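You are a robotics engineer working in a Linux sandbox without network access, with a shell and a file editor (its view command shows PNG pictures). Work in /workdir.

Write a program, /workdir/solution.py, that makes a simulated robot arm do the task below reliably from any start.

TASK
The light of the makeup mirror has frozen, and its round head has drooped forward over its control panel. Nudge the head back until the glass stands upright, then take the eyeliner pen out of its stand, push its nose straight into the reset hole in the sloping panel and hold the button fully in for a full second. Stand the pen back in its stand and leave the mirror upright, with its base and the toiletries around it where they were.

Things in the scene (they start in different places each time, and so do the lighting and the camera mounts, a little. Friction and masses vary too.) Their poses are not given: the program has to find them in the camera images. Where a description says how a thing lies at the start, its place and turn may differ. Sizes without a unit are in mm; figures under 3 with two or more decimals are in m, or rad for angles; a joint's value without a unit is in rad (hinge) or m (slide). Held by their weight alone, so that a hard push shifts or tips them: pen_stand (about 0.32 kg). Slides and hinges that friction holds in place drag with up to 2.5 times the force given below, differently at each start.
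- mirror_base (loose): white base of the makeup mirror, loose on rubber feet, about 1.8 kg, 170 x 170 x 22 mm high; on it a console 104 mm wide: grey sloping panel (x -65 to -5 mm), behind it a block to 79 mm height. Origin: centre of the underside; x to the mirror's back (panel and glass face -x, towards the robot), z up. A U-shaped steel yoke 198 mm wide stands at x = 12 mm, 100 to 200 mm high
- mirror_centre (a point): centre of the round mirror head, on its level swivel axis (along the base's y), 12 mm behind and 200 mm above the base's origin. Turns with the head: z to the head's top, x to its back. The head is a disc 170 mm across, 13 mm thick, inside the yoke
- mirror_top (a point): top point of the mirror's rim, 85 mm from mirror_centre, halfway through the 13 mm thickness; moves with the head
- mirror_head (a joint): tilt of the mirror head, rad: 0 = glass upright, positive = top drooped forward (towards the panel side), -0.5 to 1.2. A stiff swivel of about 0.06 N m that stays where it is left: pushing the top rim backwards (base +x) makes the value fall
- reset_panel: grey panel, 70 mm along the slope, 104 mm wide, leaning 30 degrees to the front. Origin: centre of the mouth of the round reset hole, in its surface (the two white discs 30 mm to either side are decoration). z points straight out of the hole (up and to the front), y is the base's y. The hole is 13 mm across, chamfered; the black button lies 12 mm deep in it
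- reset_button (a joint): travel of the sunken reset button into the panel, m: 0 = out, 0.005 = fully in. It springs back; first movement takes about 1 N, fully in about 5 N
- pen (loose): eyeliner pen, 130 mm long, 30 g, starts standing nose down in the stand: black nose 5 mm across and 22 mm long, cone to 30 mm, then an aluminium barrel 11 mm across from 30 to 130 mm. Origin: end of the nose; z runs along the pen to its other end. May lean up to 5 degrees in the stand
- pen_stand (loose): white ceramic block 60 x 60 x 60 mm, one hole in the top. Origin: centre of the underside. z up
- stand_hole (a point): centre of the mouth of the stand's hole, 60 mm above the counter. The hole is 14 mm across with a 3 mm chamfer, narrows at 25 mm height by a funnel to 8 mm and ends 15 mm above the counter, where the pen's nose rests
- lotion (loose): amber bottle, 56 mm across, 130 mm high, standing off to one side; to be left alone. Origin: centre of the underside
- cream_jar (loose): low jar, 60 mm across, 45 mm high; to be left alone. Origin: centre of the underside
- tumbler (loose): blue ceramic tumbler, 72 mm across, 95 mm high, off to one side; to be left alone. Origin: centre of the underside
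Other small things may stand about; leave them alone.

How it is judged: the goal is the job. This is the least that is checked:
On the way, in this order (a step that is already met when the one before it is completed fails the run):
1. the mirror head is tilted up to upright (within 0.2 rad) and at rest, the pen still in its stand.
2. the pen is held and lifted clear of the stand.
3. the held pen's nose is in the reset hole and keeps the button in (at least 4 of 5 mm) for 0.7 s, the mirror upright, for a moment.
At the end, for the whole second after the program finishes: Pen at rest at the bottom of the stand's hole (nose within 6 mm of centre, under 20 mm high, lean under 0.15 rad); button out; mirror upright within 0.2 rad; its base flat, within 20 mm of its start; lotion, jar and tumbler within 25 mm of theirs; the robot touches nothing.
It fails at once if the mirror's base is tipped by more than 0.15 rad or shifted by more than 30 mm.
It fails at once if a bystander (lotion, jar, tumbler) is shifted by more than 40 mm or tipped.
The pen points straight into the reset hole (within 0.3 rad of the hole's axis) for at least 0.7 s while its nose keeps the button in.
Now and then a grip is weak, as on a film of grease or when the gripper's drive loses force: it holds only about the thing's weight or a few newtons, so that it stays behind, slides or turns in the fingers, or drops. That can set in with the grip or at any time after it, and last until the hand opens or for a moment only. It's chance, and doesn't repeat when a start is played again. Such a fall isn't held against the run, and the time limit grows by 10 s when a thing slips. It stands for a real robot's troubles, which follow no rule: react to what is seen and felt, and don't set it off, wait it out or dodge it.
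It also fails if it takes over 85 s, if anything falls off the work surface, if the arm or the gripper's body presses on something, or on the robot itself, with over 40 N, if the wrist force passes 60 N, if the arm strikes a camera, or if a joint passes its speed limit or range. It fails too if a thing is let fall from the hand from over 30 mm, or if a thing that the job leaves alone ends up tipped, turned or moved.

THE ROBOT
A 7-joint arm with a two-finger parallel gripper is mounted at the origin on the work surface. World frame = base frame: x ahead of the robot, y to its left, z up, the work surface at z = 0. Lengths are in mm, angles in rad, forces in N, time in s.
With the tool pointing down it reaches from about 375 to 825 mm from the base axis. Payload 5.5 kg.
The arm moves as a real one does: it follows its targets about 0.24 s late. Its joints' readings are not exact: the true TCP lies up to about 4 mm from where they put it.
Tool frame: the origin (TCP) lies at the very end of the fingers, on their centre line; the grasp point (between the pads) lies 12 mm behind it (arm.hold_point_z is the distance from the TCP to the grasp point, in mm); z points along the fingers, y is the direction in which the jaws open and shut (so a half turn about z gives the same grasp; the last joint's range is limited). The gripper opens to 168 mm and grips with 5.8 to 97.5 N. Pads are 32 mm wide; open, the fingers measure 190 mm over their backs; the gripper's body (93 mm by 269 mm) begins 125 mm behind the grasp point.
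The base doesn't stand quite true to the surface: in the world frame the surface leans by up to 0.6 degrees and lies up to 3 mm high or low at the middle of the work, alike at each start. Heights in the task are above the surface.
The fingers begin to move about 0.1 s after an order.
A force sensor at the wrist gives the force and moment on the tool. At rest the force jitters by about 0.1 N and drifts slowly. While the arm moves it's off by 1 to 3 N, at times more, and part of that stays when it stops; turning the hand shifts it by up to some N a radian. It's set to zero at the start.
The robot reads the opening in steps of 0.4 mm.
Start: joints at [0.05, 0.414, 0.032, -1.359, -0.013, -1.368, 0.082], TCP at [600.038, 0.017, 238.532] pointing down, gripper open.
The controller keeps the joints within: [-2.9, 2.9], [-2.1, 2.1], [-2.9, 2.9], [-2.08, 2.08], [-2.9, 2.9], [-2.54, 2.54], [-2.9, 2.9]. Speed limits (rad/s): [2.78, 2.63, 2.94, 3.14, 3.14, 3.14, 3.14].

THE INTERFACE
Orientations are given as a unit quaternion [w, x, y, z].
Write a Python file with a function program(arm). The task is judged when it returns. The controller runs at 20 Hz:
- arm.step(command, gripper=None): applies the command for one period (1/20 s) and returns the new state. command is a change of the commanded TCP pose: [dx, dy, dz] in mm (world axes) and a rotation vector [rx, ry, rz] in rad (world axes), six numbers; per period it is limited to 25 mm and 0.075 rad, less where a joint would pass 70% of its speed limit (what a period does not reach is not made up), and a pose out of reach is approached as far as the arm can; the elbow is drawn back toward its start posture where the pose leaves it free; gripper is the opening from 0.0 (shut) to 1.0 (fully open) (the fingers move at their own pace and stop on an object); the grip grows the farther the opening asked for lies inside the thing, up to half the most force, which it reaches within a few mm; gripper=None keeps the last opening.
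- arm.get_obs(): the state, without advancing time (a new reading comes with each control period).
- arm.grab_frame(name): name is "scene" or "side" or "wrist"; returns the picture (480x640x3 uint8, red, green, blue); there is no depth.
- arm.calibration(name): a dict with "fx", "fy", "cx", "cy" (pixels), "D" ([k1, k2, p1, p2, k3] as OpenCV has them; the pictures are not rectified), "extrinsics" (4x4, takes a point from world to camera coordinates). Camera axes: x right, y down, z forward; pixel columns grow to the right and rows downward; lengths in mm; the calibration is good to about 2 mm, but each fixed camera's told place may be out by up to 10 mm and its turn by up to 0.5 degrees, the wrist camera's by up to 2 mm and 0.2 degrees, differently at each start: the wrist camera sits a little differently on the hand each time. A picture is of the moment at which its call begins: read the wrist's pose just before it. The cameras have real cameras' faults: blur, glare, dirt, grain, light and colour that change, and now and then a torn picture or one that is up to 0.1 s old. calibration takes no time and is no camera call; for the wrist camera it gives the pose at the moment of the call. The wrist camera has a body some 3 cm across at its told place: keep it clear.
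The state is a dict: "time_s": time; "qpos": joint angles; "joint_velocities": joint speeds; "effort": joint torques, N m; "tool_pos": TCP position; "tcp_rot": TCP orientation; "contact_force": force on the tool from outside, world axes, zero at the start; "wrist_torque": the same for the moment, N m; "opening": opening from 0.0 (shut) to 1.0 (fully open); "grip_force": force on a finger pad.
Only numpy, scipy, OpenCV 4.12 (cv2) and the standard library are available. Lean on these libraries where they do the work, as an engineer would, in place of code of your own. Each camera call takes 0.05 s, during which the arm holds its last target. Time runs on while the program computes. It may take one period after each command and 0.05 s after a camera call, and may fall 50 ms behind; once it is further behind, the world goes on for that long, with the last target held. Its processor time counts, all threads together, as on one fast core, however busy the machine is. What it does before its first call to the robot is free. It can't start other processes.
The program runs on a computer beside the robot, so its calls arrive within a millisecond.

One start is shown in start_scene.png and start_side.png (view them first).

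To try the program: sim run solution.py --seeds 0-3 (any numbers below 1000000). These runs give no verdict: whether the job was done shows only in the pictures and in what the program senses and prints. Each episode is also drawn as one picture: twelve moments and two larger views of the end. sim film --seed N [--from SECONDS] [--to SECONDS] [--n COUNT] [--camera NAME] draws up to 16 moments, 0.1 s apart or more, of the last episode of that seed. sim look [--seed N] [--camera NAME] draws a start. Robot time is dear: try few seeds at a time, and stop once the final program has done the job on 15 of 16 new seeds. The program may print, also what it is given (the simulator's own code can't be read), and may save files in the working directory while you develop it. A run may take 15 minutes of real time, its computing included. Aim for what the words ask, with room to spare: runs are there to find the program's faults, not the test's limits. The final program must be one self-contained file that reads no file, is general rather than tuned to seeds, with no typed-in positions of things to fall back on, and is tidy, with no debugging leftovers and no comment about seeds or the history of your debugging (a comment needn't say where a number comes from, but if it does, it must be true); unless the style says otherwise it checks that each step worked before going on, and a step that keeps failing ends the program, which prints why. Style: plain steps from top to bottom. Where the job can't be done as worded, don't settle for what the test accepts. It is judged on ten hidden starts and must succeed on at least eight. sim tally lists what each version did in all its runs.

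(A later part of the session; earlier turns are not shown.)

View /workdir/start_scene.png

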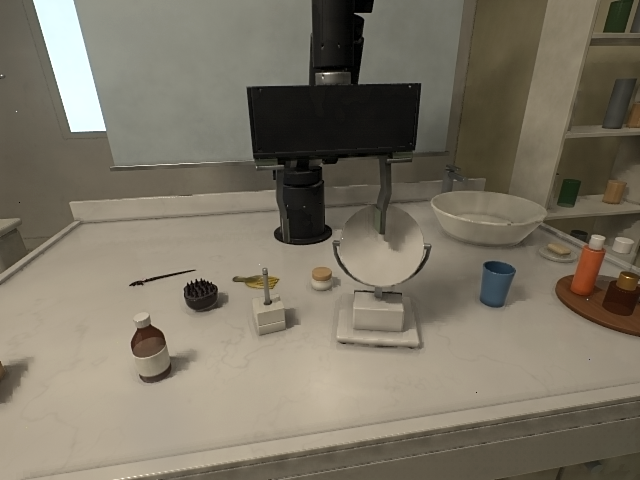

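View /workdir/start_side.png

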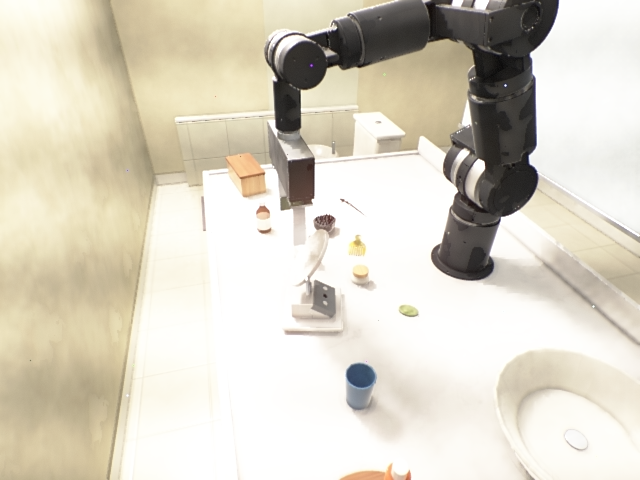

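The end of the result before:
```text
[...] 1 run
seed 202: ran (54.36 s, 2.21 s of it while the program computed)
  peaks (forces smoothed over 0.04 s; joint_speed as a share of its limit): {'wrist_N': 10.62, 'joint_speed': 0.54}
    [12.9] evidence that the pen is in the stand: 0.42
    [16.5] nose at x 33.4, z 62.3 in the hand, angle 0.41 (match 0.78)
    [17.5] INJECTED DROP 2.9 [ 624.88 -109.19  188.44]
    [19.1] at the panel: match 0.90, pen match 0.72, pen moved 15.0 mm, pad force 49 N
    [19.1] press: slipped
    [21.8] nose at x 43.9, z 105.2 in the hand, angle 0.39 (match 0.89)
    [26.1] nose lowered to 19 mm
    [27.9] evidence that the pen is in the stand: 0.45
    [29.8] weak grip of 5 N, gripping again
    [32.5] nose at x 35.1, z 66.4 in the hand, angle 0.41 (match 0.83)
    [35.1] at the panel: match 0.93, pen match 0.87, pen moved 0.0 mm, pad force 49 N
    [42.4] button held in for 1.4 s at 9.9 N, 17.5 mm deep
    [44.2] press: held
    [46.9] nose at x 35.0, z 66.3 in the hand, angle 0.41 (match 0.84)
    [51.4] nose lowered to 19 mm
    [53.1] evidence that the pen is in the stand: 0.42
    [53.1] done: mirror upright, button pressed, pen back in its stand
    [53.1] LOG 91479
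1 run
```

```bash
cd /workdir; md5sum solution.py; sim run solution.py --seeds 400-407 | grep -v "printed"
```

```text
6a830b02d0a851822a398501312ef768  solution.py
seed 400: ran (44.03 s, 1.57 s of it while the program computed)
  peaks (forces smoothed over 0.04 s; joint_speed as a share of its limit): {'wrist_N': 17.16, 'joint_speed': 0.54}
    head tilt 0.67 (match 0.31, panel 0.88, stand 0.68)
    head tilt 0.36 (match 0.33, panel 0.87)
    head tilt 0.01 (match 0.42, panel 0.87)
    evidence that the pen is in the stand: 0.67
    nose at x 35.9, z 63.9 in the hand, angle 0.42 (match 0.96)
    at the panel: match 0.91, pen match 0.82, pen moved 0.0 mm, pad force 49 N
    button held in for 1.4 s at 16.3 N, 18.5 mm deep
    press: held
    nose at x 36.2, z 63.8 in the hand, angle 0.42 (match 0.96)
    nose lowered to 19 mm
    evidence that the pen is in the stand: 0.69
    done: mirror upright, button pressed, pen back in its stand
seed 401: ran (39.41 s, 1.51 s of it while the program computed)
  peaks (forces smoothed over 0.04 s; joint_speed as a share of its limit): {'wrist_N': 10.66, 'joint_speed': 0.54}
    head tilt 0.62 (match 0.28, panel 0.87, stand 0.57)
    head tilt -0.05 (match 0.38, panel 0.86)
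    evidence that the pen is in the stand: 0.57
    nose at x 33.1, z 63.8 in the hand, angle 0.41 (match 0.79)
    at the panel: match 0.92, pen match 0.76, pen moved 0.0 mm, pad force 49 N
    button held in for 1.4 s at 9.8 N, 20.2 mm deep
    press: held
    nose at x 33.6, z 63.9 in the hand, angle 0.40 (match 0.75)
    nose lowered to 19 mm
    evidence that the pen is in the stand: 0.44
    done: mirror upright, button pressed, pen back in its stand
seed 402: ran (49.24 s, 2.14 s of it while the program computed)
  peaks (forces smoothed over 0.04 s; joint_speed as a share of its limit): {'wrist_N': 18.64, 'joint_speed': 0.54}
    head tilt 0.51 (match 0.30, panel 0.90, stand 0.69)
    head tilt 0.05 (match 0.45, panel 0.90)
    evidence that the pen is in the stand: 0.73
    nose at x 33.8, z 67.3 in the hand, angle 0.39 (match 0.93)
    nose at x 33.7, z 67.5 in the hand, angle 0.39 (match 0.95)
    nose lowered to 19 mm
    evidence that the pen is in the stand: 0.75
    nose at x 35.4, z 66.8 in the hand, angle 0.42 (match 0.95)
    at the panel: match 0.96, pen match 0.86, pen moved 0.0 mm, pad force 49 N
    button held in for 1.4 s at 10.2 N, 17.6 mm deep
    press: held
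    nose at x 36.1, z 67.0 in the hand, angle 0.42 (match 0.95)
    nose lowered to 19 mm
    evidence that the pen is in the stand: 0.69
    done: mirror upright, button pressed, pen back in its stand
seed 403: ran (40.29 s, 1.44 s of it while the program computed)
  peaks (forces smoothed over 0.04 s; joint_speed as a share of its limit): {'wrist_N': 15.46, 'joint_speed': 0.54}
    head tilt 0.73 (match 0.34, panel 0.84, stand 0.63)
    head tilt 0.01 (match 0.38, panel 0.86)
    evidence that the pen is in the stand: 0.64
    nose at x 35.1, z 65.0 in the hand, angle 0.42 (match 0.91)
    at the panel: match 0.97, pen match 0.73, pen moved 0.0 mm, pad force 49 N
    button held in for 1.4 s at 15.2 N, 20.2 mm deep
    press: held
    nose at x 35.7, z 65.1 in the hand, angle 0.42 (match 0.92)
    nose lowered to 19 mm
    evidence that the pen is in the stand: 0.60
    done: mirror upright, button pressed, pen back in its stand
seed 404: ran (38.45 s, 1.55 s of it while the program computed)
  peaks (forces smoothed over 0.04 s; joint_speed as a share of its limit): {'wrist_N': 11.26, 'joint_speed': 0.54}
    head tilt 0.71 (match 0.38, panel 0.83, stand 0.53)
    head tilt -0.02 (match 0.31, panel 0.87)
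    evidence that the pen is in the stand: 0.55
    nose at x 33.7, z 62.8 in the hand, angle 0.40 (match 0.80)
    at the panel: match 0.94, pen match 0.83, pen moved 0.0 mm, pad force 49 N
    button held in for 1.4 s at 9.5 N, 19.9 mm deep
    press: held
    nose at x 33.9, z 62.4 in the hand, angle 0.40 (match 0.83)
    nose lowered to 19 mm
    evidence that the pen is in the stand: 0.64
    done: mirror upright, button pressed, pen back in its stand
seed 405: ran (38.55 s, 1.5 s of it while the program computed)
  peaks (forces smoothed over 0.04 s; joint_speed as a share of its limit): {'wrist_N': 17.64, 'joint_speed': 0.54}
    head tilt 0.45 (match 0.27, panel 0.81, stand 0.69)
    head tilt 0.06 (match 0.38, panel 0.87)
    evidence that the pen is in the stand: 0.68
    nose at x 35.5, z 65.6 in the hand, angle 0.42 (match 0.88)
    at the panel: match 0.96, pen match 0.87, pen moved 0.0 mm, pad force 49 N
    button held in for 1.4 s at 15.7 N, 19.8 mm deep
    press: held
    nose at x 35.7, z 65.9 in the hand, angle 0.42 (match 0.82)
    nose lowered to 19 mm
    evidence that the pen is in the stand: 0.69
    done: mirror upright, button pressed, pen back in its stand
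seed 406: ran (38.3 s, 1.6 s of it while the program computed)
  peaks (forces smoothed over 0.04 s; joint_speed as a share of its limit): {'wrist_N': 10.89, 'joint_speed': 0.54}
    head tilt 0.57 (match 0.32, panel 0.81, stand 0.65)
    head tilt -0.03 (match 0.44, panel 0.89)
    evidence that the pen is in the stand: 0.64
    nose at x 34.0, z 62.2 in the hand, angle 0.41 (match 0.85)
    at the panel: match 0.96, pen match 0.74, pen moved 0.3 mm, pad force 49 N
    button held in for 1.4 s at 9.7 N, 18.8 mm deep
    press: held
    nose at x 34.2, z 63.0 in the hand, angle 0.41 (match 0.86)
    nose lowered to 19 mm
    evidence that the pen is in the stand: 0.62
    done: mirror upright, button pressed, pen back in its stand
seed 407: ran (39.23 s, 1.53 s of it while the program computed)
  peaks (forces smoothed over 0.04 s; joint_speed as a share of its limit): {'wrist_N': 16.74, 'joint_speed': 0.54}
    head tilt 0.64 (match 0.28, panel 0.91, stand 0.64)
    head tilt -0.01 (match 0.40, panel 0.90)
    evidence that the pen is in the stand: 0.43
    nose at x 35.0, z 66.0 in the hand, angle 0.43 (match 0.84)
    at the panel: match 0.97, pen match 0.76, pen moved 0.2 mm, pad force 49 N
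    button held in for 1.4 s at 13.2 N, 19.5 mm deep
    press: held
    nose at x 35.7, z 66.3 in the hand, angle 0.43 (match 0.81)
    nose lowered to 19 mm
    evidence that the pen is in the stand: 0.47
    done: mirror upright, button pressed, pen back in its stand
seed 400 drawn, picture: /workdir/pics/film_91_400.png
seed 401 drawn, picture: /workdir/pics/film_91_401.png
seed 402 drawn, picture: /workdir/pics/film_91_402.png
seed 403 drawn, picture: /workdir/pics/film_91_403.png
seed 404 drawn, picture: /workdir/pics/film_91_404.png
seed 405 drawn, picture: /workdir/pics/film_91_405.png
seed 406 drawn, picture: /workdir/pics/film_91_406.png
seed 407 drawn, picture: /workdir/pics/film_91_407.png
8 run
```

```bash
cd /workdir && md5sum solution.py && sim film --seed 400 --from 3 --to 12 --n 16 --camera side; ls pics | tail -20
```

```bash
cd /workdir && cat solution.py | sed -n 1,520p
```

```bash
cd /workdir && cat solution.py | sed -n 520,1100p
```

```text
6a830b02d0a851822a398501312ef768  solution.py
picture: /workdir/pics/part_3_400.png
film_81_302.png
film_81_303.png
film_81_304.png
film_81_305.png
film_81_306.png
film_81_307.png
film_82_13.png
film_83_202.png
film_91_400.png
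film_91_401.png
film_91_402.png
film_91_403.png
film_91_404.png
film_91_405.png
film_91_406.png
film_91_407.png
part_0_10.png
part_1_6.png
part_2_105.png
part_3_400.png
```

```text
"""Set a drooped makeup mirror upright and press its reset button with the eyeliner pen.

Things are found by matching their outlines to the edges in the camera pictures.
Lengths are in mm, angles in rad, forces in N.
  A thing's pose is (x, y, z, yaw).
  A hand pose is (x, y, z, yaw, pitch): at pitch 0 the fingers point down, and a positive
  pitch swings them towards the heading given by yaw.
  A grip is (x, y, z, angle): the pen's nose in the tool frame, and the angle by which the
  pen points away from the tool's z towards its x.
  A loose pen is (x, y, z, yaw, pitch): its nose, and where it points, as for the hand.
The steps of the job are in do_job, at the end.
"""
from dataclasses import dataclass

import cv2
import numpy as np
from scipy.ndimage import gaussian_filter1d, uniform_filter1d
from scipy.optimize import differential_evolution
from scipy.spatial.transform import Rotation

cv2.setNumThreads(1)

AHEAD, ACROSS, UP = np.eye(3)

# The mirror, in the frame of its base
SLOPE = np.radians(30)
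HOLE = np.array([-35.0, 0.0, 61.5])
UPHILL = np.array([np.cos(SLOPE), 0.0, np.sin(SLOPE)])
OUTWARD = np.array([-np.sin(SLOPE), 0.0, np.cos(SLOPE)])
SWIVEL = np.array([12.0, 0.0, 200.0])
HEAD_RADIUS, HEAD_HALF_THICKNESS = 85.0, 6.5
PRESSED_DEPTH, BUTTON_TRAVEL = 17.0, 5.0
# Centres and half sizes of boxes around the base, the console and the upright head with its yoke
MIRROR_BOXES = [((0, 0, 11), (85, 85, 11)), ((0, 0, 50), (65, 52, 30)), ((12, 0, 185), (12, 108, 105))]

# The stand (heights of its mouth and of the bottom of its hole) and the pen
MOUTH, SEAT = 60.0, 15.0
BARREL_RADIUS = 5.5

# The robot
PERIOD = 0.05
FULL_OPENING = 168.0
FINGER_HALF_WIDTH, FINGER_THICKNESS = 16.0, 10.7
PAD_CENTRE = np.array([0.0, 0.0, -11.5])    # tool frame
WRIST = np.array([0.0, 0.0, -444.0])        # tool frame
SHOULDER = np.array([0.0, 0.0, 335.0])
WRIST_REACH = (465.0, 865.0)                # usable distances from shoulder to wrist

# How the job is done
PEN_ANGLE = np.radians(24)      # pen to fingers: the elbow cannot fold enough to tilt the hand by the full slope
SLANT_ANGLE = np.radians(45)    # pen to fingers when it is picked up from the counter
PICK_OPENING, PINCH_OPENING = 45.0, 30.0
FIRM_GRIP = 38.0                # a pad force below this means that the grip is weak
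END_STOP_FORCE = 6.5            # more than the button's spring can push back with
HOLD_TIME = 1.35
ABOVE_ALL = 350.0               # fingertip height that clears the mirror
CARRY_HEIGHT = 190.0            # fingertip height between stand and panel
LOOK_HEIGHT = 95.0              # nose height for pictures over the stand
HOVER = 76.0                    # nose distance from the reset hole for pictures at the panel
TRIES = 3


class Failed(Exception):
    """A step cannot be completed."""


class PenLost(Exception):
    """The pen is no longer between the fingers."""


@dataclass
class Scene:
    """What has been learnt about the things on the counter."""
    mirror: np.ndarray
    tilt: float
    stand: np.ndarray
    first_views: list
    pressed: bool = False

    @property
    def side(self):
        """+1 if the stand is to the left of the mirror, -1 if to the right."""
        return np.sign(self.stand[1] - self.mirror[1])

    @property
    def floor(self):
        """The height of the counter."""
        return (self.stand[2] + self.mirror[2]) / 2


# ---------------------------------------------------------------- geometry

def unit(v):
    return v / np.linalg.norm(v, axis=-1, keepdims=True)


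def orientation(poses):
    yaw, pitch = poses[..., 3], poses[..., 4]
    return Rotation.from_euler("ZYX", np.stack([yaw, -pitch, np.full_like(yaw, np.pi)], -1))


def pointing(yaw, pitch):
    return np.stack([np.cos(yaw) * np.sin(pitch), np.sin(yaw) * np.sin(pitch), -np.cos(pitch)], -1)


def turned(vectors, yaws):
    """Vectors (M, 3) or (N, M, 3) turned about the vertical by each of N yaws."""
    c, s = np.cos(yaws)[:, None], np.sin(yaws)[:, None]
    x, y, z = np.moveaxis(vectors, -1, 0)
    return np.stack(np.broadcast_arrays(c * x - s * y, s * x + c * y, z), -1)


def on(thing, point):
    """World position of a point given in a thing's frame."""
    return thing[:3] + Rotation.from_euler("z", thing[3]).apply(point)


def raised(pose, height):
    return pose + [0, 0, height, 0, 0]


def grid(*axes):
    return np.stack(np.meshgrid(*axes, indexing="ij"), -1).reshape(-1, len(axes)).astype(float)


def pen_grip(angle, length, through=PAD_CENTRE):
    """The grip in which the pen passes through a point of the pads, `length` from its nose."""
    return np.r_[through + length * np.array([np.sin(angle), 0, np.cos(angle)]), angle]


def hand_pose(grip, pen):
    """The hand pose(s) that put a gripped pen at the pose(s) `pen`."""
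    pose = np.array(pen, float)
    pose[..., 4] -= grip[3]
    pose[..., :3] -= orientation(pose).apply(grip[:3])
    return pose


WORKING_GRIP = pen_grip(PEN_ANGLE, 85)


# ---------------------------------------------------------------- pictures

class View:
    """One undistorted picture, with its edge directions and the hand's place at that moment."""

    def __init__(self, image, calibration, obs):
        c = calibration
        intrinsics = np.array([[c["fx"], 0, c["cx"]], [0, c["fy"], c["cy"]], [0, 0, 1]])
        extrinsics = np.array(c["extrinsics"])[:3]
        self.matrix = intrinsics @ extrinsics
        self.eye = -extrinsics[:, :3].T @ extrinsics[:, 3]
        self.tcp = np.array(obs["tool_pos"])
        self.tool = Rotation.from_quat(obs["tcp_rot"], scalar_first=True)
        self.gap = obs["opening"] * FULL_OPENING / 2

        colour = np.log(cv2.undistort(image, intrinsics, np.array(c["D"])).astype(np.float32) + 8)
        self.grey = cv2.transform(colour, np.full((1, 3), 1 / 3))
        colour = cv2.GaussianBlur(colour, (0, 0), 0.9)
        gx, gy = cv2.Sobel(colour, -1, 1, 0, scale=1 / 8), cv2.Sobel(colour, -1, 0, 1, scale=1 / 8)
        xx, yy, xy = (cv2.transform(m, np.ones((1, 3))) for m in (gx * gx, gy * gy, gx * gy))
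        self.energy = xx + yy
        # Dividing by the surrounding contrast lets a faint white-on-white edge count like a strong one.
        noise = 3 * np.median(self.energy[::4, ::4]) + 2e-5
        contrast = 0.5 * self.energy + cv2.GaussianBlur(self.energy, (0, 0), 2.5) + noise
        self.edges = cv2.merge([(xx - yy) / contrast, 2 * xy / contrast])
        self.dark = np.clip(-self.spots(0.8, 4) / 0.3, 0, 1)
        self.free = np.ones_like(self.grey)

    def spots(self, inner, outer):
        return cv2.GaussianBlur(self.grey, (0, 0), inner) - cv2.GaussianBlur(self.grey, (0, 0), outer)

    def shift(self, offset):
        """Correct the calibration of a camera that sees things `offset` away from where they are."""
        self.matrix[:, 3] += self.matrix[:, :3] @ offset
        self.eye = self.eye - offset

    def hide_hand(self):
        profile = ((-1, 3), (14, 3), (14, -20), (26, -45), (26, -125), (-1, -125))
        parts = [[(x, s * (self.gap + y), z) for x in (-18, 18) for y, z in profile] for s in (-1, 1)]
        parts.append(grid((-46, 30), (-135, 135), (-135, -180)))
        for corners in parts:
            outline = cv2.convexHull(np.int32(self.project(self.tcp + self.tool.apply(corners))))
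            cv2.fillConvexPoly(self.free, outline, 0)
        self.edges *= self.free[..., None]
        self.dark *= self.free
        return self

    def project(self, points):
        h = points @ self.matrix[:, :3].T + self.matrix[:, 3]
        return (h[..., :2] / h[..., 2:]).astype(np.float32)

    def sample(self, picture, points):
        return cv2.remap(picture, self.project(points), None, cv2.INTER_LINEAR)

    def support(self, points, tangents, seen=True):
        """For each of N outlines of M points, how well edges run along it (0 to about 1)."""
        pixels = self.project(points)
        dx, dy = np.moveaxis(self.project(points + tangents) - pixels, -1, 0)
        edges = cv2.remap(self.edges, pixels, None, cv2.INTER_LINEAR)
        along = (edges[..., 0] * (dy * dy - dx * dx) - edges[..., 1] * 2 * dx * dy) / (dx * dx + dy * dy + 1e-9)
        return np.average(np.maximum(along, 0), axis=1, weights=np.broadcast_to(seen, along.shape))

    def across(self, point):
        """Two directions square to the line of sight to a point."""
        first = unit(np.cross(point - self.eye, UP))
        return np.array([first, unit(np.cross(point - self.eye, first))])


# ---------------------------------------------------------------- outlines of the things

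def line(a, b, count):
    return np.stack([np.linspace(a, b, 2 * count + 1)[1::2], np.tile(unit(b - a), (count, 1))])


def circle(centre, u, v, radius, count):
    t = np.linspace(0, 2 * np.pi, count, endpoint=False)[:, None]
    return np.stack([centre + radius * (np.cos(t) * u + np.sin(t) * v), np.cos(t) * v - np.sin(t) * u])


def placed(outline, poses):
    return turned(outline[0], poses[:, 3]) + poses[:, None, :3], turned(outline[1], poses[:, 3])


def stand_outline(count):
    """The block's slightly rounded edges and its hole, and the normals of the two faces at each point."""
    parts, faces = [circle(MOUTH * UP, AHEAD, ACROSS, 8, 2 * count)], [(UP, UP)] * (2 * count)
    top = 59.5 * UP
    for out in (AHEAD, ACROSS, -AHEAD, -ACROSS):
        side = np.cross(UP, out)
        a, b = 29.5 * (out - side), 29.5 * (out + side)
        parts += [line(a + top, b + top, count), line(a, b, count // 2), line(b, b + top, count // 2)]
        faces += [(out, UP)] * count + [(out, out)] * (count // 2) + [(out, side)] * (count // 2)
    return np.hstack(parts), np.swapaxes(faces, 0, 1)


PANEL_CORNERS = [HOLE + 35 * a * UPHILL + 52 * b * ACROSS for a, b in ((1, 1), (1, -1), (-1, -1), (-1, 1))]
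PANEL_EDGE = np.hstack([line(PANEL_CORNERS[i - 1], PANEL_CORNERS[i], 10) for i in range(4)])
PANEL_DISCS = np.hstack([circle(HOLE + y * ACROSS, UPHILL, ACROSS, 7.1, 24) for y in (-30, 30)])
STAND_ROUGH, STAND_FINE = stand_outline(4), stand_outline(12)


def panel_score(view, poses):
    return view.support(*placed(np.hstack([PANEL_EDGE, PANEL_DISCS]), poses))


def head_score(view, mirror, tilts):
    t = np.linspace(0, 2 * np.pi, 60, endpoint=False)[:, None]
    s, c = np.sin(tilts)[:, None, None], np.cos(tilts)[:, None, None]
    top, back = c * UP - s * AHEAD, s * UP + c * AHEAD
    radial, tangents = np.cos(t) * top + np.sin(t) * ACROSS, np.cos(t) * ACROSS - np.sin(t) * top
    rim = SWIVEL + HEAD_RADIUS * radial
    frame = Rotation.from_euler("z", mirror[3]).as_matrix()
    sight = (view.eye - mirror[:3]) @ frame - rim
    points = np.hstack([rim + face * HEAD_HALF_THICKNESS * back for face in (-1, 1)])
    seen = np.hstack([((sight * radial).sum(-1) > 0) | (face * (sight * back).sum(-1) > HEAD_HALF_THICKNESS)
                      for face in (-1, 1)])
    return view.support(points @ frame.T + mirror[:3], np.hstack([tangents, tangents]) @ frame.T, seen)


def stand_score(view, poses, outline=STAND_FINE):
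    edges, faces = outline
    eye = turned((view.eye - poses[:, :3])[:, None], -poses[:, 3])[:, 0]
    first, second = (eye @ normals.T > (edges[0] * normals).sum(1) for normals in faces)
    return view.support(*placed(edges, poses), first | second)


def flank_score(view, noses, axes, start, end):
    """Support for the pen's two flanks between two distances from its nose; axes point from the nose to the top."""
    stations = np.linspace(start, end, 12)[:, None]
    spine = noses[:, None] + stations * axes[:, None]
    flank = np.interp(stations, [22, 30], [2.5, BARREL_RADIUS]) * unit(np.cross(axes, noses - view.eye))[:, None]
    return view.support(np.hstack([spine + flank, spine - flank]), axes[:, None])


def pen_score(view, noses, axes, length):
    """Support for the black nose, its rounded tip, and the barrel up to `length`."""
    sight = unit(noses - view.eye)
    side = unit(np.cross(axes, sight))[:, None]
    along = np.cross(sight[:, None], side)
    t = np.linspace(-0.8, 0.8, 5)[:, None]
    tip = view.support((noses + 2.5 * axes)[:, None] + 2.5 * (np.sin(t) * side - np.cos(t) * along),
                       np.cos(t) * side + np.sin(t) * along)
    black = view.sample(view.dark, noses[:, None] + np.linspace(2, 21, 8)[:, None] * axes[:, None]).mean(1)
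    return (0.15 * tip + 0.25 * black + 0.25 * flank_score(view, noses, axes, 3, 20)
            + 0.35 * flank_score(view, noses, axes, 33, length))


def held_pen_score(view, grips):
    directions = np.c_[np.sin(grips[:, 3]), np.zeros(len(grips)), np.cos(grips[:, 3])]
    return pen_score(view, view.tcp + view.tool.apply(grips[:, :3]), -view.tool.apply(directions), 58)


def loose_pen_score(view, pens):
    return pen_score(view, pens[:, :3], -pointing(pens[:, 3], pens[:, 4]), 127)


# ---------------------------------------------------------------- finding things

def best_fit(score, centre, reach):
    """The parameters within `reach` of `centre` that score highest, and their score."""
    centre, reach = np.array(centre, float), np.array(reach, float)
    loose = reach > 0

    def full(steps):
        trials = np.tile(centre, (len(steps), 1))
        trials[:, loose] += steps * reach[loose]
        return trials

    fit = differential_evolution(lambda steps: -score(full(steps.T)), [(-1, 1)] * loose.sum(),
                                 x0=np.zeros(loose.sum()), popsize=20, maxiter=30, tol=0.003, recombination=0.9,
                                 vectorized=True, updating="deferred", polish=False, rng=0)
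    return full(fit.x[None])[0], -fit.fun


def in_all(views, score):
    return lambda trials: np.mean([score(view, trials) for view in views], 0)


def scan(score, trials):
    return np.concatenate([score(part) for part in np.array_split(trials, len(trials) // 2000 + 1)])


def likeliest(score, trials, count):
    return trials[np.argsort(-scan(score, trials))[:count]]


def peaks(score, trials, count):
    """The best few trials that lie apart from each other."""
    scores, found = scan(score, trials), []
    for _ in range(count):
        found.append(trials[np.argmax(scores)])
        scores[np.linalg.norm(trials[:, :2] - found[-1][:2], axis=1) < 15] = -np.inf
    return found


def best_of(fits):
    return max(fits, key=lambda fit: fit[1])


def counter_grid(step, *more):
    """Trial poses all over the part of the counter that the arm can work on."""
    return grid(np.arange(320, 820, step), np.arange(-380, 380, step), *more)


def find_wrist_offset(view):
    """How far to the side of their true place the wrist camera sees the shut fingers."""
    backs = np.hstack([line(*grid([FINGER_HALF_WIDTH], [y], (-2, -44)), 30)
                       for y in (-FINGER_THICKNESS, FINGER_THICKNESS)])
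    points, tangents = backs @ view.tool.as_matrix().T
    offsets = np.arange(-5, 5, 0.1)
    shifts = view.tool.apply(offsets[:, None] * ACROSS)[:, None]
    return offsets[np.argmax(view.support(view.tcp + points + shifts, tangents))]


def find_scene_offset(view):
    """How far from their true place a fixed camera sees the ends of the fingers."""
    edges = []
    for y in np.array([-1, 1]) * (view.gap + FINGER_THICKNESS):
        corners = np.array([(x * FINGER_HALF_WIDTH, y, z) for x, z in ((-1, -46), (-1, 0), (1, 0), (1, -46))])
        edges += [line(a, b, 12) for a, b in zip(corners, corners[1:])]
    edges = np.hstack(edges)
    near_side = edges[0, :, 1] * view.tool.inv().apply(view.eye - view.tcp)[1] > 0
    points, tangents = edges @ view.tool.as_matrix().T
    directions = view.across(view.tcp)

    def score(offsets):
        return view.support(view.tcp + points + (offsets @ directions)[:, None], tangents, 1 + near_side)

    steps = np.arange(-24, 25)
    return best_fit(score, peaks(score, grid(steps, steps), 1)[0], [2, 2])[0] @ directions


def find_mirror(view):
    """Try the panel's outline wherever two light spots lie as far apart as its discs."""
    spots = view.spots(2, 5) * view.free
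    discs = HOLE + np.outer([30, -30], ACROSS)

    def spots_score(poses):
        return view.sample(spots, turned(discs, poses[:, 3]) + poses[:, None, :3]).min(1)

    trials = likeliest(spots_score, counter_grid(3, [0], np.arange(-0.8, 0.81, 0.08)), 15000)
    score = in_all([view], panel_score)
    return best_of(best_fit(score, pose, [6, 6, 0, 0.15]) for pose in peaks(score, trials, 3))


def refit_mirror(view, mirror):
    """The whole panel gives place and turn; the spacing of its two sharp discs gives the distance."""
    pose, score = best_fit(in_all([view], panel_score), mirror, [9, 9, 4, 0.06])
    pose, _ = best_fit(lambda poses: view.support(*placed(PANEL_DISCS, poses)), pose, [2, 2, 5, 0])
    return pose, score


def find_tilt(views, mirror):
    tilts = np.arange(-0.5, 1.2, 0.01)
    scores = gaussian_filter1d(np.mean([head_score(view, mirror, tilts) for view in views], 0), 2)
    return tilts[np.argmax(scores)], scores.max()


def find_stand(views, mirror):
    """Try the block's outline wherever there is a dark spot that could be its hole."""
    places = counter_grid(4, [mirror[2]])
    places = places[np.linalg.norm(places[:, :2] - mirror[:2], axis=1) > 140]
    mouths = places[:, None] + MOUTH * UP
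    darkness = -np.mean([view.sample(view.spots(3, 8) * view.free, mouths)[:, 0] for view in views], 0)
    places = places[darkness > np.percentile(darkness, 80)]
    yaws = np.arange(12) * np.pi / 24
    trials = np.c_[np.repeat(places, len(yaws), 0), np.tile(yaws, len(places))]
    candidates = peaks(in_all(views, lambda view, poses: stand_score(view, poses, STAND_ROUGH)), trials, 4)
    return best_of(best_fit(in_all(views, stand_score), pose, [6, 6, 5, 0.15]) for pose in candidates)


def refit_stand(views, stand):
    """Both views give the height; the wrist view, which comes first, gives the place."""
    from_wrist = in_all(views[:1], stand_score)
    steps = np.arange(-16, 17, 1.5)
    start = peaks(from_wrist, stand + grid(steps, steps, [0], [-0.1, 0, 0.1]), 1)[0]
    pose, match = best_fit(in_all(views, stand_score), start, [6, 6, 7, 0.1])
    return best_fit(from_wrist, pose, [4, 4, 0, 0.03])[0], match


def standing_pen_evidence(view, stand):
    """Support for a barrel rising from the stand, less that for the part of the hole's rim which it would hide."""
    def barrel_score(leans):
        axes = unit(np.c_[leans, np.ones(len(leans))])
        return flank_score(view, stand[:3] + 30 * UP - 15 * axes, axes, 58, 127)

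    away = unit((stand[:3] - view.eye) * [1, 1, 0])
    rim = circle(stand[:3] + MOUTH * UP, away, np.cross(UP, away), 8, 60)[:, np.arange(-4, 5)]
    rim_score = view.support(rim[0] + np.arange(-2, 2.1, 0.5)[:, None, None] * away, rim[1]).max()
    return best_fit(barrel_score, [0, 0], [0.1, 0.1])[1] - rim_score


def slide_grip(view, grip, reach, doubt):
    """Move a grip across the wrist camera's picture to where the pen is seen; each mm has to gain `doubt`."""
    sight = view.tool.inv().apply(view.tcp - view.eye) + grip[:3]
    directions = np.array([[*unit(np.cross(ACROSS, sight)), 0], [*ACROSS, 0]])
    offsets = grid(np.arange(-reach, reach + 0.1, 0.25), np.arange(-0.5, 0.6, 0.25))
    grips = grip + offsets @ directions
    matches = held_pen_score(view, grips)
    best = np.argmax(matches - doubt * np.minimum(np.abs(offsets[:, 0]), 3))
    return grips[best], matches[best]


def find_grip(views, expected):
    """Search all the ways in which the pen can lie between the flat pads; in doubt, it has not turned."""
    angle, aside, length, y = grid(np.arange(-0.6, 1.7, 0.06), np.arange(-24, 25, 2), np.arange(45, 145, 3), [-1, 1]).T
    s, c = np.sin(angle), np.cos(angle)
    trials = np.c_[length * s + aside * c, y, PAD_CENTRE[2] + length * c - aside * s, angle]

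    def black_score(view, grips):
        inside_nose = grips[:, :3] + 5 * unit(PAD_CENTRE - grips[:, :3])
        return view.sample(view.dark, (view.tcp + view.tool.apply(inside_nose))[:, None])[:, 0]

    def score(grips):
        return in_all(views, held_pen_score)(grips) - np.minimum(0.4 * np.abs(grips[:, 3] - expected[3]), 0.06)

    candidates = [expected, *peaks(score, likeliest(in_all(views, black_score), trials, 8000), 2)]
    grip, match = best_of(best_fit(score, grip, [4, 3, 4, 0.1]) for grip in candidates)
    # The holes are aimed at with the wrist camera, so it decides everything but the distance.
    return slide_grip(views[0], grip, 5, 0.005)[0], match


def find_nose_offset(view, grip):
    """How far from its measured place a fixed camera sees the held pen."""
    directions = view.across(view.tcp)
    in_hand = np.c_[view.tool.inv().apply(directions), [0, 0]]
    return best_fit(lambda offsets: held_pen_score(view, grip + offsets @ in_hand), [0, 0], [6, 6])[0] @ directions


def resting_pen_score(views, floor):
    """A score for loose pens that keeps both ends above the counter and, in doubt, on it."""
    def score(pens):
        ends = pens[:, 2] + np.outer([0, 130], np.cos(pens[:, 4])) - floor - BARREL_RADIUS
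        return in_all(views, loose_pen_score)(pens) - np.maximum(0.001 * ends, -0.05 * ends).sum(0)

    return score


def fit_heights(views, view, pen, floor):
    """Slide the pen's two ends along their lines of sight in `view` until all the views agree."""
    heights = floor + BARREL_RADIUS + grid(np.arange(0, 70, 3), np.arange(0, 130, 3))
    noses, tops = (end + ((z - end[2]) / (view.eye[2] - end[2]))[:, None] * (view.eye - end)
                   for end, z in zip((pen[:3], pen[:3] - 130 * pointing(*pen[3:])), heights.T))
    d = unit(noses - tops)
    trials = np.c_[noses, np.arctan2(d[:, 1], d[:, 0]), np.arccos(-d[:, 2])]
    score = resting_pen_score(views, floor)
    return best_fit(score, peaks(score, trials, 1)[0], [5, 5, 4, 0.06, 0.08])


def find_fallen_pen(views, first_views, floor):
    """Look for a black nose and a barrel that were not there at the start."""
    candidates = []
    yaws = np.arange(-np.pi, np.pi, 0.05)
    places = counter_grid(2.5, [floor + BARREL_RADIUS])
    for now, before in zip(views, first_views):
        spots = likeliest(lambda p: (now.sample(now.dark, p[:, None]) - before.sample(before.dark, p[:, None]))[:, 0],
                          places, 400)
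        pens = np.c_[np.repeat(spots, len(yaws), 0), np.tile(grid(yaws, [np.pi / 2]), (len(spots), 1))]
        pens[:, :3] += 4 * pointing(pens[:, 3], pens[:, 4])
        for pen in peaks(lambda p: loose_pen_score(now, p) - loose_pen_score(before, p), pens, 2):
            candidates.append(fit_heights(views, now, pen, floor))
    return best_of((pen, score - 0.5 * in_all(first_views, loose_pen_score)(pen[None])[0]) for pen, score in candidates)


# ---------------------------------------------------------------- the hand

class Hand:
    """Moves the hand through poses and keeps watch on the force and on the pen."""

    def __init__(self, arm):
        self.arm = arm
        self.obs = arm.get_obs()
        self.pose = np.r_[self.position, 0.0, 0.0]
        self.sent = self.position, self.rotation
        self.grip = None
        self.wrist_offset, self.scene_offset = 0.0, np.zeros(3)

    @property
    def position(self):
```

```text
    def position(self):
        return np.array(self.obs["tool_pos"])

    @property
    def rotation(self):
        return Rotation.from_quat(self.obs["tcp_rot"], scalar_first=True)

    @property
    def force(self):
        return np.array(self.obs["contact_force"])

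    @property
    def opening(self):
        return self.obs["opening"] * FULL_OPENING

    @property
    def firm(self):
        return self.obs["grip_force"] > FIRM_GRIP

    @property
    def nose(self):
        return self.position + self.rotation.apply(self.grip[:3])

    def step(self, pose, opening=None):
        position, rotation = self.sent
        shift, turn = pose[:3] - position, (orientation(pose) * rotation.inv()).as_rotvec()
        share = 1 / max(1, np.linalg.norm(shift) / 24, np.linalg.norm(turn) / 0.074)
        self.obs = self.arm.step(share * np.r_[shift, turn], None if opening is None else opening / FULL_OPENING)
        self.sent = position + share * shift, Rotation.from_rotvec(share * turn) * rotation
        self.pose = pose
        if self.grip is not None and self.opening < 5:
            self.grip = None
            raise PenLost

    def wait(self, seconds, opening=None):
        for _ in range(round(seconds / PERIOD)):
            self.step(self.pose, opening)

    def feel(self, *waypoints, speed, limit, opening=None):
        """Follow waypoints; stop and return False as soon as the force grows by `limit`."""
        poses = np.array([self.pose, *waypoints])
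        legs = np.diff(poses, axis=0)
        times = np.maximum(np.linalg.norm(legs[:, :3], axis=1) / speed, np.linalg.norm(legs[:, 3:], axis=1) / 1.25)
        times = np.r_[0, np.cumsum(times)]
        ticks = np.arange(-3, times[-1] / PERIOD + 4) * PERIOD
        path = uniform_filter1d([np.interp(ticks, times, p) for p in poses.T], 7, mode="nearest").T
        rest = self.force
        for pose in [*path[1:], *[poses[-1]] * 3]:
            self.step(pose, opening)
            if np.linalg.norm(self.force - rest) > limit and np.linalg.norm(self.force) > np.linalg.norm(rest):
                self.step(np.r_[self.position, pose[3:]])
                return False
        return True

    def move(self, *waypoints, speed=320, opening=None):
        if not self.feel(*waypoints, speed=speed, limit=20, opening=opening):
            raise Failed("the hand ran into something")

    def move_over(self, goal, opening=None):
        """Go to a pose by way of a height that clears everything on the counter."""
        leave, arrive = (raised(pose, np.clip(250 - pose[2], 0, 100)) for pose in (self.pose, goal))
        start, end = (np.r_[pose[:2], ABOVE_ALL, pose[3], 0] for pose in (self.pose, goal))
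        self.move(leave, start, end, arrive, goal, opening=opening)

    def touch_down(self, lowest):
        """Creep down until something is felt, or to the pose `lowest`, and take the weight off again."""
        self.wait(0.2)
        rest = self.force
        if not self.feel(lowest, speed=6, limit=2.5):
            for _ in range(20):
                if np.linalg.norm(self.force - rest) < 2:
                    break
                self.step(raised(self.pose, 0.1))

    def settle(self):
        """Come to rest at the pose, making up whatever part of the commands the controller dropped."""
        for _ in range(TRIES):
            self.wait(0.3)
            off = np.linalg.norm(self.position - self.pose[:3])
            if off < 5 and (self.rotation * orientation(self.pose).inv()).magnitude() < 0.03:
                return
            self.wait(0.3)
            self.sent = self.position, self.rotation
            self.wait(0.4)
        raise Failed("the arm cannot reach a pose that the job needs")

    def grasp(self, grip):
        """Shut the fingers on the pen, and again if they do not take a firm hold."""
        for attempt in range(TRIES):
            if attempt:
                print(f"weak grip of {self.obs['grip_force']:.0f} N, gripping again")
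                self.release(25)
            self.wait(0.55, opening=0)
            if not 7 < self.opening < 14:
                raise PenLost
            if self.firm:
                break
        self.grip = grip

    def release(self, opening):
        self.grip = None
        self.wait(0.4, opening)

    def picture(self, camera):
        calibration, obs = self.arm.calibration(camera), self.arm.get_obs()
        return View(self.arm.grab_frame(camera), calibration, obs)

    def look(self):
        self.settle()
        view = self.picture("wrist")
        view.shift(view.tool.apply(self.wrist_offset * ACROSS))
        return view.hide_hand()


# ---------------------------------------------------------------- room for the hand

FINGER_POINTS = np.vstack([grid((-16, 16), (-26, 26), (0, -20)), grid((-16, 16), (-40, 40), (-50, -85, -120))])
BODY_POINTS = np.vstack([grid((-46, 0, 46), np.linspace(-135, 135, 12), (-137, -165, -195, -240)),
                         grid((67, 97), (-20, 10), (-225, -255)), grid((-50, 50), (-50, 50), (-300, -380, -460))])


def clutter(scene, points):
    """How many of each row of points may lie in a low thing: none of the first views shows bare counter there."""
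    bare = 0
    for view in scene.first_views:
        plain = cv2.erode(np.float32(view.energy < 0.004) * view.free, np.ones((13, 13)))
        bare = np.maximum(bare, view.sample(plain, points))
    return ((1 - bare) * (points[..., 2] < 145)).sum(1)


def intrusion(scene, points):
    """How far, in sum, each row of points comes inside a margin around the mirror and the stand."""
    total = 0
    for thing, boxes in ((scene.mirror, MIRROR_BOXES), (scene.stand, [((0, 0, 30), (30, 30, 30))])):
        local = (points - thing[:3]) @ Rotation.from_euler("z", thing[3]).as_matrix()
        for centre, half in boxes:
            total = total + np.maximum(0, 12 - (np.abs(local - centre) - half).max(-1)).sum(1)
    return total


def awkwardness(scene, poses):
    """A cost for each hand pose: 0 with room all round, huge when out of reach."""
    frames = orientation(poses).as_matrix().swapaxes(1, 2)
    fingers, body = (poses[:, None, :3] + points @ frames for points in (FINGER_POINTS, BODY_POINTS))
    wrist = poses[:, :3] + WRIST @ frames - SHOULDER
    reach = np.linalg.norm(wrist, axis=1)
    twist = np.abs(poses[:, 3] - np.arctan2(wrist[:, 1], wrist[:, 0]))
    unreachable = (reach < WRIST_REACH[0]) | (reach > WRIST_REACH[1]) | (twist > 2.45)
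    return 1e4 * unreachable + 0.1 * intrusion(scene, fingers) + intrusion(scene, body) + clutter(scene, body)


def over_stand(scene, grip, height, yaw=None):
    """The hand pose with the pen upright on the stand's axis and its nose at `height`.

    Unless a yaw is given, the hand leans away from the mirror, or as near to that as there is room.
    """
    if yaw is None:
        swings = np.arange(-10, 11) * 0.15
        yaws = scene.side * np.pi / 2 + swings
        costs = [awkwardness(scene, np.array([over_stand(scene, grip, h, y) for y in yaws])) for h in (SEAT, 115)]
        yaw = yaws[np.argmin(sum(costs) + 2 * np.abs(swings))]
    return hand_pose(grip, np.r_[scene.stand[:3] + height * UP, yaw, 0])


# ---------------------------------------------------------------- steps at the mirror

def survey(hand):
    """Picture the counter from above, fingers open, and from the robot's side, fingers shut."""
    hand.move(raised(hand.pose, 60), np.r_[hand.pose[:2], 370, hand.pose[3], 0])
    hand.move([550, 0, 370, 0, 0], opening=FULL_OPENING)
    from_above = hand.look()
    hand.move([430, 0, 390, 0, 0.44], opening=0)
    return [from_above, hand.look()]


def find_things(hand):
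    for _ in range(TRIES):
        views = survey(hand)
        hand.wrist_offset = np.median([find_wrist_offset(hand.picture("wrist")) for _ in range(3)])
        mirror, mirror_match = find_mirror(views[1])
        tilt, tilt_match = find_tilt(views, mirror)
        stand, stand_match = find_stand(views, mirror)
        print(f"head tilt {tilt:.2f} (match {tilt_match:.2f}, panel {mirror_match:.2f}, stand {stand_match:.2f})")
        if mirror_match > 0.4 and tilt_match > 0.15 and stand_match > 0.3:
            return Scene(mirror, tilt, stand, views)
    raise Failed("the mirror and the pen stand were not both found")


def nudge_head(hand, scene):
    """Lead the top of the rim along its arc to upright with the side of the shut fingers.

    The fingers rise faster than the rim, so that friction helps it round instead of jamming it.
    """
    way = np.sign(scene.tilt)

    def beside_rim(tilt, gap=0.0):
        top, back = np.cos(tilt) * UP - np.sin(tilt) * AHEAD, np.sin(tilt) * UP + np.cos(tilt) * AHEAD
        rim = SWIVEL + HEAD_RADIUS * top - way * HEAD_HALF_THICKNESS * back
        below = 12 + (22 + 1.6 * gap) * abs(np.sin(tilt))
        return np.r_[on(scene.mirror, rim - way * (FINGER_HALF_WIDTH + gap) * AHEAD - below * UP), scene.mirror[3], 0]

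    start = beside_rim(scene.tilt, 20)
    hand.move(np.r_[start[:2], 330, start[3:]], start, opening=0)
    hand.wait(0.3)
    arc = [beside_rim(tilt) for tilt in np.linspace(scene.tilt, -0.02 * way, 8)]
    if not hand.feel(*arc, speed=40, limit=9):
        print("the head resisted the nudge")
    clear = beside_rim(0, 30)
    hand.move(clear, np.r_[clear[:2], 315, clear[3:]], speed=200)


def check_head(hand, scene):
    """Measure the mirror afresh from the front; True if the glass stands upright."""
    hand.move(np.r_[on(scene.mirror, [-90, 0, 315]), scene.mirror[3], 0.3])
    view = hand.look()
    mirror, match = refit_mirror(view, scene.mirror)
    if match > 0.4:
        scene.mirror = mirror
    scene.tilt, tilt_match = find_tilt([view], scene.mirror)
    print(f"head tilt {scene.tilt:.2f} (match {tilt_match:.2f}, panel {match:.2f})")
    return abs(scene.tilt) < 0.11 and tilt_match > 0.15


def beside_mirror(scene, height):
    """A waypoint in front of the mirror, on the stand's side, where the hand can turn freely."""
    half_turned = (scene.mirror[3] + scene.side * np.pi / 2) / 2
    return np.r_[on(scene.mirror, [-70, 180 * scene.side, height]), half_turned, -0.2]


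def on_hole_axis(scene, grip, depth):
    """The hand pose with the nose `depth` inside the reset hole."""
    pitch = np.clip(SLOPE - grip[3], 0, 0.14) + grip[3]
    return hand_pose(grip, np.r_[on(scene.mirror, HOLE - depth * OUTWARD), scene.mirror[3], pitch])


def push_and_hold(hand, scene):
    """Push in until the button's end stop is felt, and stay there. Returns "held", "blocked" or "slipped"."""
    mouth = on(scene.mirror, HOLE)
    inward = mouth - on(scene.mirror, HOLE + OUTWARD)
    rest, held, deepest = hand.force, 0.0, PRESSED_DEPTH + 9
    for _ in range(round(12 / PERIOD)):
        depth, push = (hand.nose - mouth) @ inward, (rest - hand.force) @ inward
        in_hole = depth > PRESSED_DEPTH - 8
        if not in_hole and np.linalg.norm(hand.force - rest) > 5:
            return "blocked"
        if in_hole and push > 2.5:
            deepest = min(deepest, depth + BUTTON_TRAVEL + 2.5)
        if depth > deepest:
            return "slipped"
        held = held + PERIOD if push > END_STOP_FORCE else 0.0
        if held > HOLD_TIME:
            print(f"button held in for {held:.1f} s at {push:.1f} N, {depth:.1f} mm deep")
            return "held"
        speed = np.interp(push, [0.8, 1.8, 5, 8.5, 10, 17], [8, 4, 2, 0, 0, -4])
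        hand.step(hand.pose + np.r_[speed * PERIOD * inward, 0, 0])
    return "slipped"


def try_press(hand, scene):
    """From in front of the hole: check the pen, aim, press and draw back. Returns how it went."""
    view = hand.look()
    seen, pen_match = slide_grip(view, hand.grip, 24, 0.025)
    shift = np.linalg.norm(seen - hand.grip)
    mirror, panel_match = refit_mirror(view, scene.mirror)
    print(f"at the panel: match {panel_match:.2f}, pen match {pen_match:.2f}, pen moved {shift:.1f} mm,",
          f"pad force {hand.obs['grip_force']:.0f} N")
    if pen_match < 0.3 or shift > 3.5 or not hand.firm:
        return "slipped"
    if panel_match < 0.4:
        return "panel not seen"
    scene.mirror = mirror

    hand.move(on_hole_axis(scene, hand.grip, -24), speed=120)
    outcome = "blocked"
    if hand.feel(on_hole_axis(scene, hand.grip, -8), speed=40, limit=6):
        hand.wait(0.25)
        outcome = push_and_hold(hand, scene)
    scene.pressed = outcome == "held"
    hand.move(on_hole_axis(scene, hand.grip, -8), speed=60)
    hand.move(on_hole_axis(scene, hand.grip, -HOVER), speed=150)
    return outcome


def press_button(hand, scene):
    """Carry the pen to the panel, press, and carry it back over the stand."""
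    hover = on_hole_axis(scene, hand.grip, -HOVER)
    hand.move(raised(hand.pose, 20), beside_mirror(scene, CARRY_HEIGHT), raised(hover, 8), hover, speed=240)
    for _ in range(2):
        outcome = try_press(hand, scene)
        print(f"press: {outcome}")
        if outcome in ("held", "slipped"):
            break
    hand.move(raised(hand.pose, 8), beside_mirror(scene, CARRY_HEIGHT), over_stand(scene, hand.grip, 115), speed=240)


# ---------------------------------------------------------------- steps at the stand

def look_at_stand(hand, scene):
    """Measure the stand afresh; returns the wrist and scene views, both aligned to the fingers."""
    for _ in range(TRIES):
        wrist, fixed = hand.look(), hand.picture("scene")
        if hand.grip is None:
            hand.scene_offset = find_scene_offset(fixed)
        fixed.shift(hand.scene_offset)
        views = [wrist, fixed.hide_hand()]
        stand, match = refit_stand(views, scene.stand)
        if match > 0.28:
            scene.stand = stand
            return views
    raise Failed("the pen stand is not where it was")


def pen_is_standing(hand, scene):
    evidence = np.mean([standing_pen_evidence(view, scene.stand) for view in look_at_stand(hand, scene)])
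    print(f"evidence that the pen is in the stand: {evidence:.2f}")
    return evidence > -0.15


def measure_grip(hand, scene):
    """Measure how the pen lies in the fingers, and the stand against it; False if the nose is not to be seen."""
    for _ in range(2):
        views = look_at_stand(hand, scene)
        grip, match = find_grip(views, hand.grip)
        print(f"nose at x {grip[0]:.1f}, z {grip[2]:.1f} in the hand, angle {grip[3]:.2f} (match {match:.2f})")
        as_expected = np.linalg.norm(grip[:3] - hand.grip[:3]) < 7
        if match > (0.5 if as_expected else 0.6):
            hand.grip = grip
            views[1].shift(find_nose_offset(views[1], grip))
            scene.stand, _ = refit_stand(views, scene.stand)
            return True
    return False


def let_go(hand, scene):
    hand.release(PICK_OPENING)
    hand.move(raised(hand.pose, 70), over_stand(scene, WORKING_GRIP, LOOK_HEIGHT), speed=200)


def dropped_into_stand(hand, scene):
    """Whether a pen that has just been lost is in the stand; it can be only if it was lost over it."""
    if np.linalg.norm(hand.position[:2] - scene.stand[:2]) > 40:
        return False
    let_go(hand, scene)
    return pen_is_standing(hand, scene)


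def take_pen(hand, scene):
    """Lift the pen out of the stand; if its nose does not come out, lower it again and return False."""
    seated = over_stand(scene, WORKING_GRIP, SEAT, hand.pose[3])
    hand.move(raised(seated, 65), seated, speed=120, opening=PICK_OPENING)
    hand.wait(0.15)
    hand.grasp(WORKING_GRIP)
    hand.move(raised(seated, LOOK_HEIGHT - SEAT), speed=120)
    if measure_grip(hand, scene):
        return True
    hand.feel(raised(seated, 3), speed=12, limit=4)
    let_go(hand, scene)
    return False


def fit_for_pressing(hand):
    error = hand.grip - WORKING_GRIP
    return hand.firm and abs(error[3]) < 0.14 and np.linalg.norm(error[:3]) < 14


def stand_pen(hand, scene):
    """Lower the pen, however it now lies in the fingers, into the stand and let go."""
    for _ in range(TRIES + 1):
        if not measure_grip(hand, scene):
            hand.move(raised(hand.pose, 20))
            continue
        ready = over_stand(scene, hand.grip, LOOK_HEIGHT)
        if np.abs(ready[3:] - hand.pose[3:]).max() > 0.2:
            hand.move(raised(ready, 20), ready)
            continue
        near, outside, inside, seated = (raised(ready, height - LOOK_HEIGHT)
                                         for height in (MOUTH + 20, MOUTH + 5, MOUTH - 4, SEAT + 3))
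        hand.move(near, outside, speed=80)
        hand.wait(0.15)
        if hand.feel(inside, speed=9, limit=4):
            hand.feel(seated, speed=35, limit=6)
        hand.wait(0.15)
        height = hand.nose[2] - scene.stand[2]
        print(f"nose lowered to {height:.0f} mm")
        if height < SEAT + 20:
            let_go(hand, scene)
            return
        hand.move(ready, speed=100)
    raise Failed("the pen could not be put into the stand")


# ---------------------------------------------------------------- picking up a fallen pen

def pinch_poses(pens, angle):
    """The grip on a fallen pen's middle with the lowest corner of the pads, and the hand poses for it."""
    lowest = FINGER_HALF_WIDTH * abs(np.cos(angle)) - PAD_CENTRE[2] * abs(np.sin(angle))
    down = np.sign(angle) * np.array([-np.cos(angle), 0, np.sin(angle)])
    grip = pen_grip(angle, 76, PAD_CENTRE + (lowest - 7) * down)
    pens = np.array(pens, float)
    if angle < 0:
        pens[..., 3] += np.pi
        pens[..., 4] *= -1
    bearing = np.arctan2(pens[..., 1], pens[..., 0])
    pens[..., 3] = bearing + (pens[..., 3] - bearing + np.pi) % (2 * np.pi) - np.pi
    return grip, hand_pose(grip, pens)


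def pinch(hand, scene, pen, angle, views):
    """From just above a fallen pen: take a closer look, feel for the surface under it, and grip it."""
    near = hand.look()
    pen, _ = best_fit(resting_pen_score([near, near, *views], scene.floor), pen, [8, 8, 4, 0.12, 0.05])
    match = loose_pen_score(near, pen[None])[0]
    print(f"fallen pen from close up: match {match:.2f}")
    if match < 0.3:
        raise PenLost
    grip, pose = pinch_poses(pen, angle)
    hand.move(raised(pose, 35), raised(pose, 8), speed=70)
    hand.touch_down(raised(pose, -4))
    grip[:3] = hand.rotation.inv().apply(pen[:3] - hand.position)
    hand.grasp(grip)


def best_lying_place(scene, pen, angle):
    """Where on the bare counter to lay the pen so that the slanted hand can take it."""
    places = grid(np.arange(460, 740, 30), np.arange(-270, 280, 30), [scene.floor + BARREL_RADIUS],
                  np.arange(-np.pi, np.pi, np.pi / 8), [np.pi / 2])
    footprint = turned(grid(np.arange(-145, 20, 20), (-25, 0, 25), [0]), places[:, 3]) + places[:, None, :3]
    distance = np.linalg.norm(places[:, :2] - pen[:2], axis=1)
    costs = clutter(scene, footprint) + intrusion(scene, footprint) + distance / 150
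    places, costs = places[np.argsort(costs)[:600]], np.sort(costs)[:600]
    laying, taking = (pinch_poses(places, a)[1] for a in (angle, SLANT_ANGLE))
    turning = np.abs(laying[:, 3] - pinch_poses(pen, angle)[1][3]) + np.abs(taking[:, 3] - laying[:, 3])
    return places[np.argmin(costs + awkwardness(scene, laying) + awkwardness(scene, taking) + 0.5 * turning)]


def move_into_the_open(hand, scene, pen, views):
    """Pinch a fallen pen in whatever way there is room for, and lay it down again; returns where."""
    angles = np.radians([sign * a for sign in (1, -1) for a in range(45, 136, 15)])
    costs = [awkwardness(scene, pinch_poses([pen], a)[1])[0] + 2 * abs(np.cos(a)) + (a < 0) for a in angles]
    if min(costs) > 30:
        raise Failed("the pen fell where the hand cannot get at it")
    angle = angles[np.argmin(costs)]
    hand.move_over(raised(pinch_poses(pen, angle)[1], 55), opening=PINCH_OPENING)
    pinch(hand, scene, pen, angle, views)
    place = best_lying_place(scene, pen, angle)
    down = pinch_poses(place, angle)[1]
    hand.move_over(raised(down, 35))
    hand.move(raised(down, 8), speed=70)
    hand.touch_down(raised(down, -4))
    hand.release(PINCH_OPENING)
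    return place


def fetch_pen(hand, scene):
    """Pick a fallen pen up with the hand slanted, so that it can be turned upright, and bring it over the stand."""
    views = survey(hand)
    pen, match = find_fallen_pen(views, scene.first_views, scene.floor)
    print(f"fallen pen at x {pen[0]:.0f}, y {pen[1]:.0f} (match {match:.2f})")
    if match < 0.2:
        raise Failed("the fallen pen was not found")
    if awkwardness(scene, pinch_poses([pen], SLANT_ANGLE)[1])[0] > 3:
        pen, views = move_into_the_open(hand, scene, pen, views), []
    above = raised(pinch_poses(pen, SLANT_ANGLE)[1], 55)
    if np.linalg.norm(above[:2] - hand.pose[:2]) < 30 and abs(above[3] - hand.pose[3]) < 0.1:
        hand.move(raised(hand.pose, 55), above)
    else:
        hand.move_over(above, opening=PINCH_OPENING)
    pinch(hand, scene, pen, SLANT_ANGLE, views)
    hand.move_over(over_stand(scene, hand.grip, 105))


# ---------------------------------------------------------------- the job

def do_job(hand):
    # 1. Find the mirror and the pen stand.
    scene = find_things(hand)

    # 2. Nudge the head upright.
    for _ in range(TRIES):
        nudge_head(hand, scene)
        if check_head(hand, scene):
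            break
    else:
        raise Failed("the mirror's head does not stand upright")

    # 3. Go to the pen.
    look_pose = over_stand(scene, WORKING_GRIP, LOOK_HEIGHT)
    hand.move(beside_mirror(scene, 280), raised(look_pose, 30), look_pose, opening=PICK_OPENING)
    in_stand = pen_is_standing(hand, scene)

    # 4. Take it, press the button and stand it back. After a slip, carry on from where the pen is.
    for _ in range(2 * TRIES):
        try:
            if not in_stand:
                fetch_pen(hand, scene)
                stand_pen(hand, scene)
            elif take_pen(hand, scene):
                if fit_for_pressing(hand):
                    press_button(hand, scene)
                stand_pen(hand, scene)
            in_stand = pen_is_standing(hand, scene)
        except PenLost:
            print("the pen is not in the fingers")
            in_stand = dropped_into_stand(hand, scene)
        if in_stand and scene.pressed:
            return
    raise Failed("the pen kept slipping" if scene.pressed else "the button could not be pressed")


def program(arm):
    try:
        do_job(Hand(arm))
        print("done: mirror upright, button pressed, pen back in its stand")
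    except Failed as reason:
        print(f"stopped: {reason}")
```

View /workdir/pics/part_3_400.png

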